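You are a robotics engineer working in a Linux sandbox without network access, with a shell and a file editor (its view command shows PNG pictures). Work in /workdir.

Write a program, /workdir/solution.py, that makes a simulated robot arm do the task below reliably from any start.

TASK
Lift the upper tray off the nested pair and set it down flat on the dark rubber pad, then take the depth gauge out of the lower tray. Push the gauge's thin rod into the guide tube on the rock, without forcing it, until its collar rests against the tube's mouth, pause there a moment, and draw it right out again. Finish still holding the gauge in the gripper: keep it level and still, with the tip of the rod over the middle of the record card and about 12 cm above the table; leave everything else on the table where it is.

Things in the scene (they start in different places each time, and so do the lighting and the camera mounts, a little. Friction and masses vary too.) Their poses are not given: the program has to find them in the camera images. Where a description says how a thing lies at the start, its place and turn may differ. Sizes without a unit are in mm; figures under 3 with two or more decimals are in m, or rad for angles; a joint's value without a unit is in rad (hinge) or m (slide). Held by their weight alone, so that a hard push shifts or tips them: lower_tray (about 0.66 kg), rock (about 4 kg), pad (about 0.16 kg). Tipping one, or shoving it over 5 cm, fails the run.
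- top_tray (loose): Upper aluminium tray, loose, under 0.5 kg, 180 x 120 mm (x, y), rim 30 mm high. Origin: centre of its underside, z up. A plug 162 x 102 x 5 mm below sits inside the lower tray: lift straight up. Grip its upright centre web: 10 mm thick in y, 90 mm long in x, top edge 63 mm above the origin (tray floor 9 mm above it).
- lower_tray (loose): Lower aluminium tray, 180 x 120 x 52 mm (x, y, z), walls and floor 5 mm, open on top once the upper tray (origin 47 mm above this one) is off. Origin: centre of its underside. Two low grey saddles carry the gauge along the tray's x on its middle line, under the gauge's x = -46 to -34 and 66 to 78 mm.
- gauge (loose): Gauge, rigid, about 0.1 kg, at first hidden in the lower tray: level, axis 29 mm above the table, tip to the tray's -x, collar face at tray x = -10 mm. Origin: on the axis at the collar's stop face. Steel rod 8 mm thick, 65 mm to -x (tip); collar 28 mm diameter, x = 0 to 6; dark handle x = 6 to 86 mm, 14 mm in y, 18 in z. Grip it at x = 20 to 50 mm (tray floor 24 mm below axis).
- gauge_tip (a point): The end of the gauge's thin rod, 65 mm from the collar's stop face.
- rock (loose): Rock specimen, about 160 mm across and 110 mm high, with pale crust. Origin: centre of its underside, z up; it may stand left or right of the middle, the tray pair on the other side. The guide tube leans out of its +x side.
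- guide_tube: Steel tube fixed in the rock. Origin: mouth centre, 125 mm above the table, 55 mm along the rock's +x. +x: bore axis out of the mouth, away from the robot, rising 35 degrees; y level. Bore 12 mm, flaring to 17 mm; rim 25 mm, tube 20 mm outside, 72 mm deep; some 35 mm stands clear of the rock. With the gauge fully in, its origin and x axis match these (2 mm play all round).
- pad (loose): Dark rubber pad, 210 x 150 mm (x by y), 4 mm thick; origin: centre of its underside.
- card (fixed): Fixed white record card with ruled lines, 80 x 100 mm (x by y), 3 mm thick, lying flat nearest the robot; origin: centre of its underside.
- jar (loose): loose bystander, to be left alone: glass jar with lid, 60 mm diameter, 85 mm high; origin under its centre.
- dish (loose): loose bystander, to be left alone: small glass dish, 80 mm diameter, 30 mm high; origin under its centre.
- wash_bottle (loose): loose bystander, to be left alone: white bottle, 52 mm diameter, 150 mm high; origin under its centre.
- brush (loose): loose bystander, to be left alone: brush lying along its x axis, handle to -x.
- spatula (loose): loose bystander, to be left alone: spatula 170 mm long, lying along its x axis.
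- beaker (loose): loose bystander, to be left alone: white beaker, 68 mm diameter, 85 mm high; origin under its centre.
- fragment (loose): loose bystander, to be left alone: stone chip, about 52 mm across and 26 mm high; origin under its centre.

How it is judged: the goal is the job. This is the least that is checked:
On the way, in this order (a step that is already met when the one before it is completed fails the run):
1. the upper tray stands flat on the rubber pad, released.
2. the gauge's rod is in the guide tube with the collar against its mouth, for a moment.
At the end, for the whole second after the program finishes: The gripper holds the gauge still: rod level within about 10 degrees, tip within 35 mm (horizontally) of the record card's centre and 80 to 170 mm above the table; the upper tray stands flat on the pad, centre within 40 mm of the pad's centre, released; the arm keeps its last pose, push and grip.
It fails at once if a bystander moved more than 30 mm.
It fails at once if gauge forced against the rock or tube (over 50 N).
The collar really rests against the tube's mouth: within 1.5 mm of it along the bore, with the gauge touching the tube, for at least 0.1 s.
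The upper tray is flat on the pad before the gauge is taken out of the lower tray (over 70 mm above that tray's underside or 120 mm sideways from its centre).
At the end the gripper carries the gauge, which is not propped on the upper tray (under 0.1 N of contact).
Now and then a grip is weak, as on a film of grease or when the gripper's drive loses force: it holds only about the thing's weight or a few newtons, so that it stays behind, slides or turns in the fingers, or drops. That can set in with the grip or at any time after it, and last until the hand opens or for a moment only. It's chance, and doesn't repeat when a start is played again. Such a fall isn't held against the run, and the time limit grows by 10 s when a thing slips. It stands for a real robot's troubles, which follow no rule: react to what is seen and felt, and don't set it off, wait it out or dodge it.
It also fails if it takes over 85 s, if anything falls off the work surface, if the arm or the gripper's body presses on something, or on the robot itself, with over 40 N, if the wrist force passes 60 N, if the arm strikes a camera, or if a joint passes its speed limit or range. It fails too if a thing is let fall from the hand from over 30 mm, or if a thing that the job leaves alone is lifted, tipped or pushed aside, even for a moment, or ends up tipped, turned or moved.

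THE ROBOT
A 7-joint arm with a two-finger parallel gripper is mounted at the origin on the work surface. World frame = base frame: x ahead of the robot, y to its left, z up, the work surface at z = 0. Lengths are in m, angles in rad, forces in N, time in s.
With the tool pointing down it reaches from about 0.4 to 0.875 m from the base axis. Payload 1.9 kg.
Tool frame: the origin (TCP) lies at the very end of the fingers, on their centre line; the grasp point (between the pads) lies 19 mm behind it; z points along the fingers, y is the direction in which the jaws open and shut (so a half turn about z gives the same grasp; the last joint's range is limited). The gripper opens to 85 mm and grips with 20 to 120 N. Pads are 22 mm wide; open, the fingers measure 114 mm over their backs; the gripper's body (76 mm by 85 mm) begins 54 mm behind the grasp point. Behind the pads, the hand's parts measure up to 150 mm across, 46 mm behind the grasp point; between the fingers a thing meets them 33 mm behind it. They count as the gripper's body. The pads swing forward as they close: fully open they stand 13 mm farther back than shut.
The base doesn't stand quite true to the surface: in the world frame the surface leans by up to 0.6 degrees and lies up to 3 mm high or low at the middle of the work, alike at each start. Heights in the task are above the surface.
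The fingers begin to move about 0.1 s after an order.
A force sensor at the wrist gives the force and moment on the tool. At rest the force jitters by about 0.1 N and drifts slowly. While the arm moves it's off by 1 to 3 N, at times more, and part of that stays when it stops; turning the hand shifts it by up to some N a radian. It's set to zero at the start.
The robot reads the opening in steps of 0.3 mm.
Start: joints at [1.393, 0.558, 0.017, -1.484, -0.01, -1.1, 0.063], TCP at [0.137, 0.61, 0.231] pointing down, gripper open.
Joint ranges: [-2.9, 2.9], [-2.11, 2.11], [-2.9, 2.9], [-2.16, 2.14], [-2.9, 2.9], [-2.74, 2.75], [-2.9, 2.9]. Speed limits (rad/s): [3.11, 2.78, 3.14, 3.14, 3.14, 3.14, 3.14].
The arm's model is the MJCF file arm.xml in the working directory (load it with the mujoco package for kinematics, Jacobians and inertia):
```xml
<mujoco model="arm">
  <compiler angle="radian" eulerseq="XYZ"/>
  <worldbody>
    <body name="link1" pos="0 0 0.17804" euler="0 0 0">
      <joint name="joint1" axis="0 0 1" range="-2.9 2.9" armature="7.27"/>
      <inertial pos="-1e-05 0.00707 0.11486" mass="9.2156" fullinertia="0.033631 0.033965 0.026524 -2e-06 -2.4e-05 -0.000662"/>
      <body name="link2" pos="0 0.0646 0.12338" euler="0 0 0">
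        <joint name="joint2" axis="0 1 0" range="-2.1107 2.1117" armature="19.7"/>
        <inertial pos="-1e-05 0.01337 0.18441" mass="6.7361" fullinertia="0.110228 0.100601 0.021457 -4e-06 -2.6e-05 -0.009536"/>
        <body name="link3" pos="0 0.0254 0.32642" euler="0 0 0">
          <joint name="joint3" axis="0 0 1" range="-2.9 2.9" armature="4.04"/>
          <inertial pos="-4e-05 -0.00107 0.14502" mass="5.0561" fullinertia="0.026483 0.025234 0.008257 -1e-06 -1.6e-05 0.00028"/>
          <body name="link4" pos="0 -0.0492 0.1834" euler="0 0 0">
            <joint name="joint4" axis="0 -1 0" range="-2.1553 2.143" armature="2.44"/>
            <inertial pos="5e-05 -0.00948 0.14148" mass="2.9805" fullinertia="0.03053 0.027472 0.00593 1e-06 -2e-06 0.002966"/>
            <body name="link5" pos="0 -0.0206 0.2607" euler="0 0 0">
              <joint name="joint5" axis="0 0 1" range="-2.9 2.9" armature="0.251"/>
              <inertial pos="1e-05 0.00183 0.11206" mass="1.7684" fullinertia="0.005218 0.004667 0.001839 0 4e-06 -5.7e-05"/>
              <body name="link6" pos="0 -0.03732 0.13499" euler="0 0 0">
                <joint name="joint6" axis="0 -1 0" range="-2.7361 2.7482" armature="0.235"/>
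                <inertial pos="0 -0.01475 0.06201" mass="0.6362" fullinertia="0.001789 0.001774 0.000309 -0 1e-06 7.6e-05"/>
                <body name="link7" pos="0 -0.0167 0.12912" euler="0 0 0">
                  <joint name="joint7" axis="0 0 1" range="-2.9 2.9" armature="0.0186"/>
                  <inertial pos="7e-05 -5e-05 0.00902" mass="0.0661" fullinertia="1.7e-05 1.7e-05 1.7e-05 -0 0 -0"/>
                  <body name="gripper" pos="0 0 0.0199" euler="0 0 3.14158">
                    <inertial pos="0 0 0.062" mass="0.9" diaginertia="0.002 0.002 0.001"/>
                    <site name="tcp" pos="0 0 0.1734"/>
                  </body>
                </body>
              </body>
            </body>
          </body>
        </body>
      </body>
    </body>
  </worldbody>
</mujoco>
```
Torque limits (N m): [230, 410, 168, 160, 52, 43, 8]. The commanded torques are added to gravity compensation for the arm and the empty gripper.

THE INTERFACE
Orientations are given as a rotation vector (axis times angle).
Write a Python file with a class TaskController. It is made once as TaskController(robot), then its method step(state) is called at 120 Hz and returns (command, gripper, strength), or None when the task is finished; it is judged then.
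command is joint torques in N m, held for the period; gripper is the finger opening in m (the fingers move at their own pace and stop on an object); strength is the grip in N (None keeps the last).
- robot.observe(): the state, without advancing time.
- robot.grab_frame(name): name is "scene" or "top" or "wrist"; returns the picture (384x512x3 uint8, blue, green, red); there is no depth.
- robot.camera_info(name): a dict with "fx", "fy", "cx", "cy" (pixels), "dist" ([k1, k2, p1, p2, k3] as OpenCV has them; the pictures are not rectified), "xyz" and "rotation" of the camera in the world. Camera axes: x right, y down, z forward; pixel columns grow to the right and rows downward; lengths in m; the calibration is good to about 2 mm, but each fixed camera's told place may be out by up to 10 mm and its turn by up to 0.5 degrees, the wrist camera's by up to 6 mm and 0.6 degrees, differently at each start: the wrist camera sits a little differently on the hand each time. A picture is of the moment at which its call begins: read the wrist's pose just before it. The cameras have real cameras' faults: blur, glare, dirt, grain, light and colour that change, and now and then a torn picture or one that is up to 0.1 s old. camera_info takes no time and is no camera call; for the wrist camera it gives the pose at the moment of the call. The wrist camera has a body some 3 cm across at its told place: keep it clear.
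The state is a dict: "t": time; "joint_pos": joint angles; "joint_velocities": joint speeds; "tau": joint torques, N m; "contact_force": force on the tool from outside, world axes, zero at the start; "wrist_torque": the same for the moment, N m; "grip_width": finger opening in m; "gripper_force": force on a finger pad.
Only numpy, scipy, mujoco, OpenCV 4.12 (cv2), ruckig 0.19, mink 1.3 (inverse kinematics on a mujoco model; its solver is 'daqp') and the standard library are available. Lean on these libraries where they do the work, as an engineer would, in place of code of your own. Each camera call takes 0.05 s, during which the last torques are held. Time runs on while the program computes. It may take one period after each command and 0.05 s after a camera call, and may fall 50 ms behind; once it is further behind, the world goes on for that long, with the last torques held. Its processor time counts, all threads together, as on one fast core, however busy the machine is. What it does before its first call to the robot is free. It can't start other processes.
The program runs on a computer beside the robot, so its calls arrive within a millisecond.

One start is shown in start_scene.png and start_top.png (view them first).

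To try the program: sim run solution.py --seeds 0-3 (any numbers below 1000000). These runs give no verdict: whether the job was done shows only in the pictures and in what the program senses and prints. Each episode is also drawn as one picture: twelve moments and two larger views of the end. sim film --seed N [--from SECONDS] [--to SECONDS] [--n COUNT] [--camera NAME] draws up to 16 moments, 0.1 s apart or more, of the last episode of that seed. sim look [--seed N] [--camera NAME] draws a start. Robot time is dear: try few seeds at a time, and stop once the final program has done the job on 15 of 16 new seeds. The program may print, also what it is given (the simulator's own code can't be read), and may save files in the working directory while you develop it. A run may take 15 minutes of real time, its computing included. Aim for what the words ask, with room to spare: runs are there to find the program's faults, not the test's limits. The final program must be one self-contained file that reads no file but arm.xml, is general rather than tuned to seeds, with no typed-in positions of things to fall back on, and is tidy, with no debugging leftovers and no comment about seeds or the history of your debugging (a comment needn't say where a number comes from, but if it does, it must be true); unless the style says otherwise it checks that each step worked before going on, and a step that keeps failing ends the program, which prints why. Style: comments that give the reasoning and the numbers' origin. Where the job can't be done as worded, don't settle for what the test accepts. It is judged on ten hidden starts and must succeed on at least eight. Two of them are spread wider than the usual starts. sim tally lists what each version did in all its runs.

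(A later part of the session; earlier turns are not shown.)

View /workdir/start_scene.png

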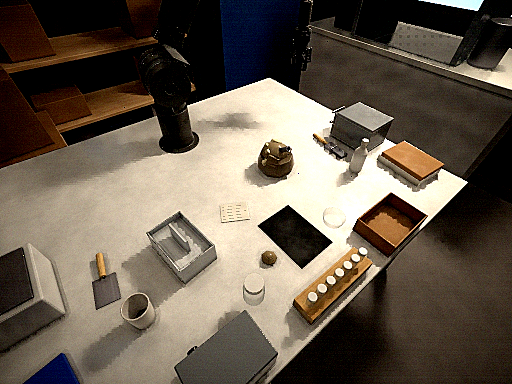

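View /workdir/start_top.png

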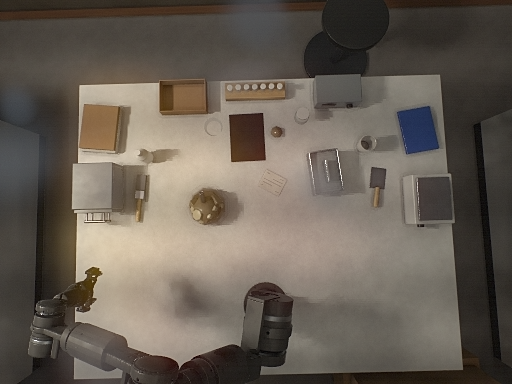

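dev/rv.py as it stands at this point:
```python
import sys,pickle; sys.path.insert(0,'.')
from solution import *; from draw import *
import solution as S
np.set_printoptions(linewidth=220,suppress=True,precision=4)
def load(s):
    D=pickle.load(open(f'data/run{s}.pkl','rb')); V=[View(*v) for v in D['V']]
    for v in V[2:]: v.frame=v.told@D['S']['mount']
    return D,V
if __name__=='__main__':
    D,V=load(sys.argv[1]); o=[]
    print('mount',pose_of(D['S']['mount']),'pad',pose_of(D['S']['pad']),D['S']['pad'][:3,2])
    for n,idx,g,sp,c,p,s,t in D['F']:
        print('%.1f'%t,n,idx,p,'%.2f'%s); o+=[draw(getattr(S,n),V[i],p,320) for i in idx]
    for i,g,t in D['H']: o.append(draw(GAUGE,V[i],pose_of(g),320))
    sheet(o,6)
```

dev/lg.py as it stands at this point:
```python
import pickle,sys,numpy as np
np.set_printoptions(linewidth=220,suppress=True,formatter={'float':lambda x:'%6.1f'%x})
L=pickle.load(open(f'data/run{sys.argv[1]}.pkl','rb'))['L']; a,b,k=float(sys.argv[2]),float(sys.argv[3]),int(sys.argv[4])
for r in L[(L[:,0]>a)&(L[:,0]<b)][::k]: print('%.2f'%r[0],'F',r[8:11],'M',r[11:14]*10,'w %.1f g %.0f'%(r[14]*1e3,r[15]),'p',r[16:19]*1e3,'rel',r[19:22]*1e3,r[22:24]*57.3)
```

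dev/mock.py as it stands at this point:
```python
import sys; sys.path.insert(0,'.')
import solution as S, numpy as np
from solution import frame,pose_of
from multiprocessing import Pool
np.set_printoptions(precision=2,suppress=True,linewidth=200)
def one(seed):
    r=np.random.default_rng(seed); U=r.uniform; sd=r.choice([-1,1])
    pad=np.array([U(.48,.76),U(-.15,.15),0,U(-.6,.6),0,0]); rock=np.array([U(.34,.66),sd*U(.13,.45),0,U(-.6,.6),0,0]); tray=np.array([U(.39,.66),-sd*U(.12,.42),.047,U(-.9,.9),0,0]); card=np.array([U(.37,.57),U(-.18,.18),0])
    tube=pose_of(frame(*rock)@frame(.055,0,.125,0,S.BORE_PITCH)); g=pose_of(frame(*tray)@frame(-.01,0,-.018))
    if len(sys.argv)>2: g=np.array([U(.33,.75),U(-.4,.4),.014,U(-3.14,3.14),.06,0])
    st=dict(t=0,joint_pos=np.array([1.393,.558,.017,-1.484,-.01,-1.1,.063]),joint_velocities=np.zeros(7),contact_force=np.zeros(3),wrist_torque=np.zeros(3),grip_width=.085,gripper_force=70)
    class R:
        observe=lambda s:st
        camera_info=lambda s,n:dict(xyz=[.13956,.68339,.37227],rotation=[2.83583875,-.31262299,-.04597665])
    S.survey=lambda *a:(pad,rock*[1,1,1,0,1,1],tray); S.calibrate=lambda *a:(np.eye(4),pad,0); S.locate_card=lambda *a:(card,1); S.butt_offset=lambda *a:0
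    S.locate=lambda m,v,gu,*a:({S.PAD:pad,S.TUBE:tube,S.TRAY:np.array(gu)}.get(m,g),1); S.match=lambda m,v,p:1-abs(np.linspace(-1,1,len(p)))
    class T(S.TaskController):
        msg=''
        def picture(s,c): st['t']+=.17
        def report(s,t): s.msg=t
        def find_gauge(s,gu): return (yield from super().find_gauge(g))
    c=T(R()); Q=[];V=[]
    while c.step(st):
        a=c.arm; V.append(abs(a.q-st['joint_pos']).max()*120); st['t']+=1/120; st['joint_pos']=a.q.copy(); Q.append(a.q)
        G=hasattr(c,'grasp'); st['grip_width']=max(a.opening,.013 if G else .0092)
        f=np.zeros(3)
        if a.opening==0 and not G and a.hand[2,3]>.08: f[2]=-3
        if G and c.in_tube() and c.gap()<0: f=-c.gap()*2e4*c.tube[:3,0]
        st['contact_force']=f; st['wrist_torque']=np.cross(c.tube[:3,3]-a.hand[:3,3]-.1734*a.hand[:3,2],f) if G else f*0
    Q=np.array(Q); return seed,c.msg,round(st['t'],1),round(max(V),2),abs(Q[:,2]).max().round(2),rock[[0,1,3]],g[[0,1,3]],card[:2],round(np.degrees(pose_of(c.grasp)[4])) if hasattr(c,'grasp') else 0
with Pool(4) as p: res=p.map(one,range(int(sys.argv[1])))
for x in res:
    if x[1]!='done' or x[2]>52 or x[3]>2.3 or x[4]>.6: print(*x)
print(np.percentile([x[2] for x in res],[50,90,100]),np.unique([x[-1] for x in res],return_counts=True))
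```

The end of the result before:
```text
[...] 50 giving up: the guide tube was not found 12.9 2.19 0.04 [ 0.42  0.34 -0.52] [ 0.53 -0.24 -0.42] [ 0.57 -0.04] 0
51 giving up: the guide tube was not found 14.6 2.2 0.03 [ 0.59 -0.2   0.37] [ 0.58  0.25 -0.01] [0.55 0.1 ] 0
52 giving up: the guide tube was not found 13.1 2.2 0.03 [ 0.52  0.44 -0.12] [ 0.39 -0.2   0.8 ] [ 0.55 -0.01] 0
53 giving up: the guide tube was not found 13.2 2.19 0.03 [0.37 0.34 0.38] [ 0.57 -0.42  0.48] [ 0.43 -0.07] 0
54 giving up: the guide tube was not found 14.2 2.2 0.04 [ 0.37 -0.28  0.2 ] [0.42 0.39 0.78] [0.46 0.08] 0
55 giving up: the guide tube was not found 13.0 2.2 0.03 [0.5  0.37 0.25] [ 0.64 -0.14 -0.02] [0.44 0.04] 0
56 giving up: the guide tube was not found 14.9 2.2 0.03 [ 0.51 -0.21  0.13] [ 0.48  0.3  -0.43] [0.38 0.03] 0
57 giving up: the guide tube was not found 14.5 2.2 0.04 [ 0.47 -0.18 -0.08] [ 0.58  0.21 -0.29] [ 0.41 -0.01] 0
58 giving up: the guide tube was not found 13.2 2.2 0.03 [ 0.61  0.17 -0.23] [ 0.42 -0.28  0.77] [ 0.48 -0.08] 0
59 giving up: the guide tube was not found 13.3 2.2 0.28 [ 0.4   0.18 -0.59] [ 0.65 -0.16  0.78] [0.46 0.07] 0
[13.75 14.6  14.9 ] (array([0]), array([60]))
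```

```bash
cd /workdir; sed -i 's/S.match=lambda m,v,p:1-abs/S.match=lambda m,v,p:2-abs/' dev/mock.py; cat > dev/t9.py <<'E'
from rv import *
def fld(v,hp,blur,sharp):
    out=[]
    for ch in ('warm','grey'):
        im=v.channels[ch]
        if ch=='grey': im=np.log(im+.1)*.5
        im=im-hp*cv2.GaussianBlur(im,(0,0),6)
        gx,gy=(cv2.Sobel(im,-1,*d)/8 for d in ((1,0),(0,1))); z=np.hypot(gx,gy)+1e-6; c,s,w=gx/z,gy/z,v.valid*z/(z+sharp)
        out+=[c*w,s*w] if ch=='warm' else [(c*c-s*s)*w,2*c*s*w]
    r=cv2.merge(out); return cv2.GaussianBlur(r,(0,0),blur)*(1+blur/4) if blur else r
class T2(Model):
    channel='warm'
    def __init__(s,kinds,end):
        super().__init__(); s.right=[];s.left=[]
        for sg in kinds:
            s.right+=s.line("right",(end,0,0),(-.008,0,0),12,sg); s.left+=s.line("left",(-.008,0,0),(end,0,0),12,sg)
            c=[(0,-.0125*np.cos(a),-.0125*np.sin(a)) for a in np.linspace(0,np.pi,19)]
            for k in range(18): s.line(k//6,c[k],c[k+1],1,sg)
    def follow_outline(s,p,e): s.follow_cylinder(p,e,s.right,s.left,.010)
var=[(0,(True,),-.038),(1,(True,),-.038),(0,(True,False),-.038),(0,(True,False),-.048),(.6,(True,False),-.048),(1,(True,False),-.048),(.6,(True,),-.048)]
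def one(s):
    D,V=load(s); g=D['F'][1][2]; o=[]; ims=[]
    for hp,k,e in var:
        m=T2(k,e)
        for v in V[6:9]: v.fields={('warm',b):fld(v,hp,b,.02) for b in (0,2,4)}
        p,sc=locate(m,V[6:9],g,[.05,.07,.008,.9,0,0],20000)
        y=[locate(m,[v],p,[.003,.003,0,.2,0,0],500)[0][3] for v in V[6:9]]
        o.append([np.degrees(p[3]),np.degrees(np.std(y)),sc*100,100*min(match(m,[v],p[None])[0] for v in V[6:9]),p[2]*1e3,100*locate(m,V[6:9],g+[-.06,0,0,0,0,0],[.02,.07,.008,.9,0,0],5000)[1]])
        if (hp,len(k))==(.6,2) and s in(31,15,901,2): ims=[draw(m,v,p,320) for v in V[6:9]]
    return o,ims
from multiprocessing import Pool
with Pool(4) as p: R=p.map(one,(31,901,2,9,10,11,14,15,16,17,30,32))
sheet(sum([r[1] for r in R],[]),6); R=np.array([r[0] for r in R])
np.set_printoptions(precision=1)
for k,n in enumerate(('yaw','std','score','min','z','false')): print(n);print(R[:,:,k].T)
E
python dev/t9.py; python dev/lg.py 15 36 39 25
```

View /workdir/m.png

```text
yaw
[[ 51.4   0.6 -19.4  18.6  14.2 -14.9  10.6  -0.5  16.6   5.7 -15.6   7.3]
 [-12.7  -1.8 -19.2  18.8  14.4 -14.6  10.6  -4.9  16.5   5.2 -15.7   7.1]
 [-13.3  -2.6 -18.8  18.5  14.3 -14.2   8.5  -0.8  15.1   4.3 -15.3   6.3]
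 [-14.7  -0.4 -18.4  18.4  14.4 -14.    7.8  -1.1  14.5   4.3 -15.1   6. ]
 [-14.1  -4.2 -18.6  19.1  14.2 -13.7   8.5  -5.6  14.7   5.3 -15.    6.1]
 [-13.7  -3.9 -17.5  19.1  14.3 -13.6   9.2  -5.2  15.2   5.5 -14.7   7. ]
 [-13.5   1.3 -18.7  21.6  14.8 -14.4  10.   -1.7  13.5   5.1 -14.3   7.4]]
std
[[9.4 2.8 9.4 1.4 0.9 0.9 0.6 4.4 0.6 1.3 0.5 1.7]
 [1.5 2.  9.3 1.3 1.4 1.  1.1 0.5 0.5 1.6 0.7 2.1]
 [4.5 1.1 0.7 1.4 2.7 0.2 0.2 3.6 0.9 0.4 0.5 0.9]
 [3.5 0.9 0.3 1.7 1.  0.4 0.  2.4 0.7 0.3 0.2 0.3]
 [3.7 1.2 0.7 1.7 1.1 0.4 0.5 3.3 0.5 0.3 1.1 1.5]
 [3.6 0.5 0.4 1.4 1.  0.7 1.2 1.1 1.5 0.6 1.3 1.7]
 [2.  4.4 4.1 2.2 0.3 0.7 0.3 2.7 1.9 1.7 1.  1.3]]
score
[[23.6 55.7 40.8 53.6 61.8 43.3 57.4 43.  55.8 57.3 58.6 54.2]
 [18.9 41.7 27.6 39.3 49.2 28.8 44.  33.5 42.9 44.8 47.1 43. ]
 [25.1 50.3 34.1 44.6 42.7 41.3 45.5 36.2 43.2 42.4 44.2 42.4]
 [25.1 48.7 33.9 43.8 42.9 40.3 44.9 35.9 42.2 41.3 44.  41.4]
 [23.9 45.4 30.1 40.2 39.5 36.1 40.6 32.6 39.9 37.  41.2 37.9]
 [21.6 42.6 26.7 36.5 36.1 32.5 36.1 30.4 37.1 33.2 38.  34.4]
 [21.5 44.9 35.3 43.3 54.2 36.8 48.3 36.2 44.8 48.3 50.7 47.1]]
min
[[ 2.  45.5 32.1 50.7 60.6 38.2 53.5 14.5 51.2 48.2 56.5 46.6]
 [ 3.8 31.5 15.1 36.1 47.  22.3 41.2 22.  37.9 35.8 45.4 36.4]
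 [16.2 36.1 27.7 39.9 38.2 37.2 41.1 24.4 33.8 35.4 40.9 34.4]
 [16.7 34.1 28.3 39.9 38.7 36.6 40.7 26.8 32.7 34.1 40.4 32. ]
 [15.8 32.4 26.1 35.1 36.6 33.1 35.3 24.6 31.3 29.6 39.3 32.5]
 [14.1 32.5 23.  30.6 34.6 31.1 30.9 25.7 30.6 25.3 36.  32.2]
 [ 6.3 35.6 28.6 39.6 52.9 32.5 46.3 22.5 39.9 38.5 48.7 39.7]]
z
[[117.8 123.8 124.9 124.4 125.4 124.7 123.1 126.2 123.8 124.7 124.5 123.3]
 [122.6 123.8 124.8 124.5 125.4 125.  123.2 126.  123.9 125.  124.6 123.6]
 [125.8 124.4 125.  125.1 125.2 124.8 123.5 127.5 124.7 125.5 124.2 123.2]
 [126.1 124.4 125.1 124.9 125.2 125.  123.5 127.5 124.7 125.4 124.3 123.2]
 [126.1 124.  124.9 124.9 125.7 125.  123.8 125.9 124.5 126.1 124.6 123.1]
 [126.2 123.6 125.2 124.7 125.4 125.1 123.4 125.7 124.  125.9 124.7 123.7]
 [122.6 123.8 124.6 124.1 125.6 124.8 123.  125.9 124.3 124.8 124.7 123.5]]
false
[[14.7 18.2 11.7 17.3 17.4 16.  30.1 17.9 17.5 16.8 20.1 22.9]
 [15.  17.1 11.8  9.5 11.  12.2 14.9 10.8 12.5 11.5 10.9  8.8]
 [14.1 15.3 12.5 14.8 13.8 17.2 23.1 12.9 10.4 13.4 14.3 13.6]
 [14.3 15.3 12.2 14.  12.7 16.5 21.9 13.   8.7 12.5 14.6 12.8]
 [12.5 12.5 11.  11.1 12.  15.2 17.5 12.  11.3 10.7 13.  10.8]
 [12.9 11.6 11.1 10.2 10.4 14.6 15.  11.8 11.1 10.4 12.4  9.8]
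 [11.9 12.7  9.7 12.5 13.3 12.6 21.  13.2 14.4 13.8 14.3 14.8]]
36.01 F [  -0.0   -0.0    0.3] M [  -0.1    0.1   -0.1] w 12.7 g 69 p [ 543.8 -421.3  169.9] rel [  68.6    0.2   -0.1] [  -0.1   -0.0]
36.22 F [   0.2    0.2   -0.1] M [   0.1    0.1   -0.1] w 12.7 g 69 p [ 541.4 -421.3  168.2] rel [  65.6    0.0   -0.1] [   0.1   -0.0]
36.42 F [   0.1   -0.2    0.2] M [   0.1    0.0   -0.1] w 12.7 g 69 p [ 539.0 -421.4  166.5] rel [  62.7    0.2   -0.1] [  -0.2   -0.0]
36.63 F [   0.4   -0.2    0.2] M [   0.1    0.1   -0.1] w 12.7 g 69 p [ 536.6 -421.4  164.9] rel [  59.8    0.1   -0.1] [  -0.1   -0.0]
36.84 F [  -0.1   -0.1   -0.1] M [  -0.0    0.1   -0.0] w 12.7 g 69 p [ 534.2 -421.3  163.2] rel [  56.9   -0.0   -0.1] [   0.1   -0.0]
37.05 F [   0.4   -0.2   -0.2] M [  -0.0   -0.1   -0.1] w 12.7 g 69 p [ 530.6 -421.3  160.8] rel [  52.5    0.0   -0.1] [   0.0   -0.0]
37.26 F [   0.4   -0.1   -0.7] M [   0.0    0.1   -0.1] w 12.7 g 69 p [ 523.3 -421.3  155.8] rel [  43.7   -0.0    0.0] [  -0.0   -0.0]
37.47 F [   0.2   -0.4   -0.1] M [   0.0    0.0   -0.1] w 12.7 g 69 p [ 516.5 -421.2  151.1] rel [  35.4    0.0   -0.0] [   0.0   -0.0]
37.67 F [   1.0   -0.2    0.6] M [   0.4   -0.0   -0.1] w 12.7 g 69 p [ 509.8 -421.2  146.3] rel [  27.2    0.0   -0.1] [  -0.0   -0.1]
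37.88 F [   0.5    0.7    0.0] M [   2.0   -0.5   -0.3] w 12.7 g 69 p [ 502.9 -421.0  141.4] rel [  18.8    0.3   -0.2] [  -0.2   -0.2]
38.09 F [   1.3    1.5    0.2] M [   4.1   -1.2   -0.7] w 12.7 g 69 p [ 496.0 -420.8  136.7] rel [  10.4    0.6   -0.1] [  -0.4   -0.2]
38.30 F [   1.2    2.0    0.4] M [   5.1   -1.6   -0.7] w 12.7 g 69 p [ 491.5 -420.6  133.5] rel [   4.9    0.8   -0.1] [  -0.5   -0.2]
38.51 F [   1.2    2.3    0.1] M [   5.3   -1.9   -0.7] w 12.7 g 69 p [ 489.3 -420.7  132.0] rel [   2.2    0.8   -0.0] [  -0.7   -0.2]
38.72 F [   4.8    2.6    4.1] M [   6.3   -9.9   -1.3] w 12.7 g 69 p [ 489.1 -421.0  131.8] rel [   2.0    0.6   -0.2] [  -0.7   -0.2]
38.92 F [   6.3    1.1    4.7] M [   3.1  -12.6   -1.1] w 12.7 g 69 p [ 489.2 -420.8  131.8] rel [   1.9    0.8   -0.2] [  -0.8   -0.1]
```

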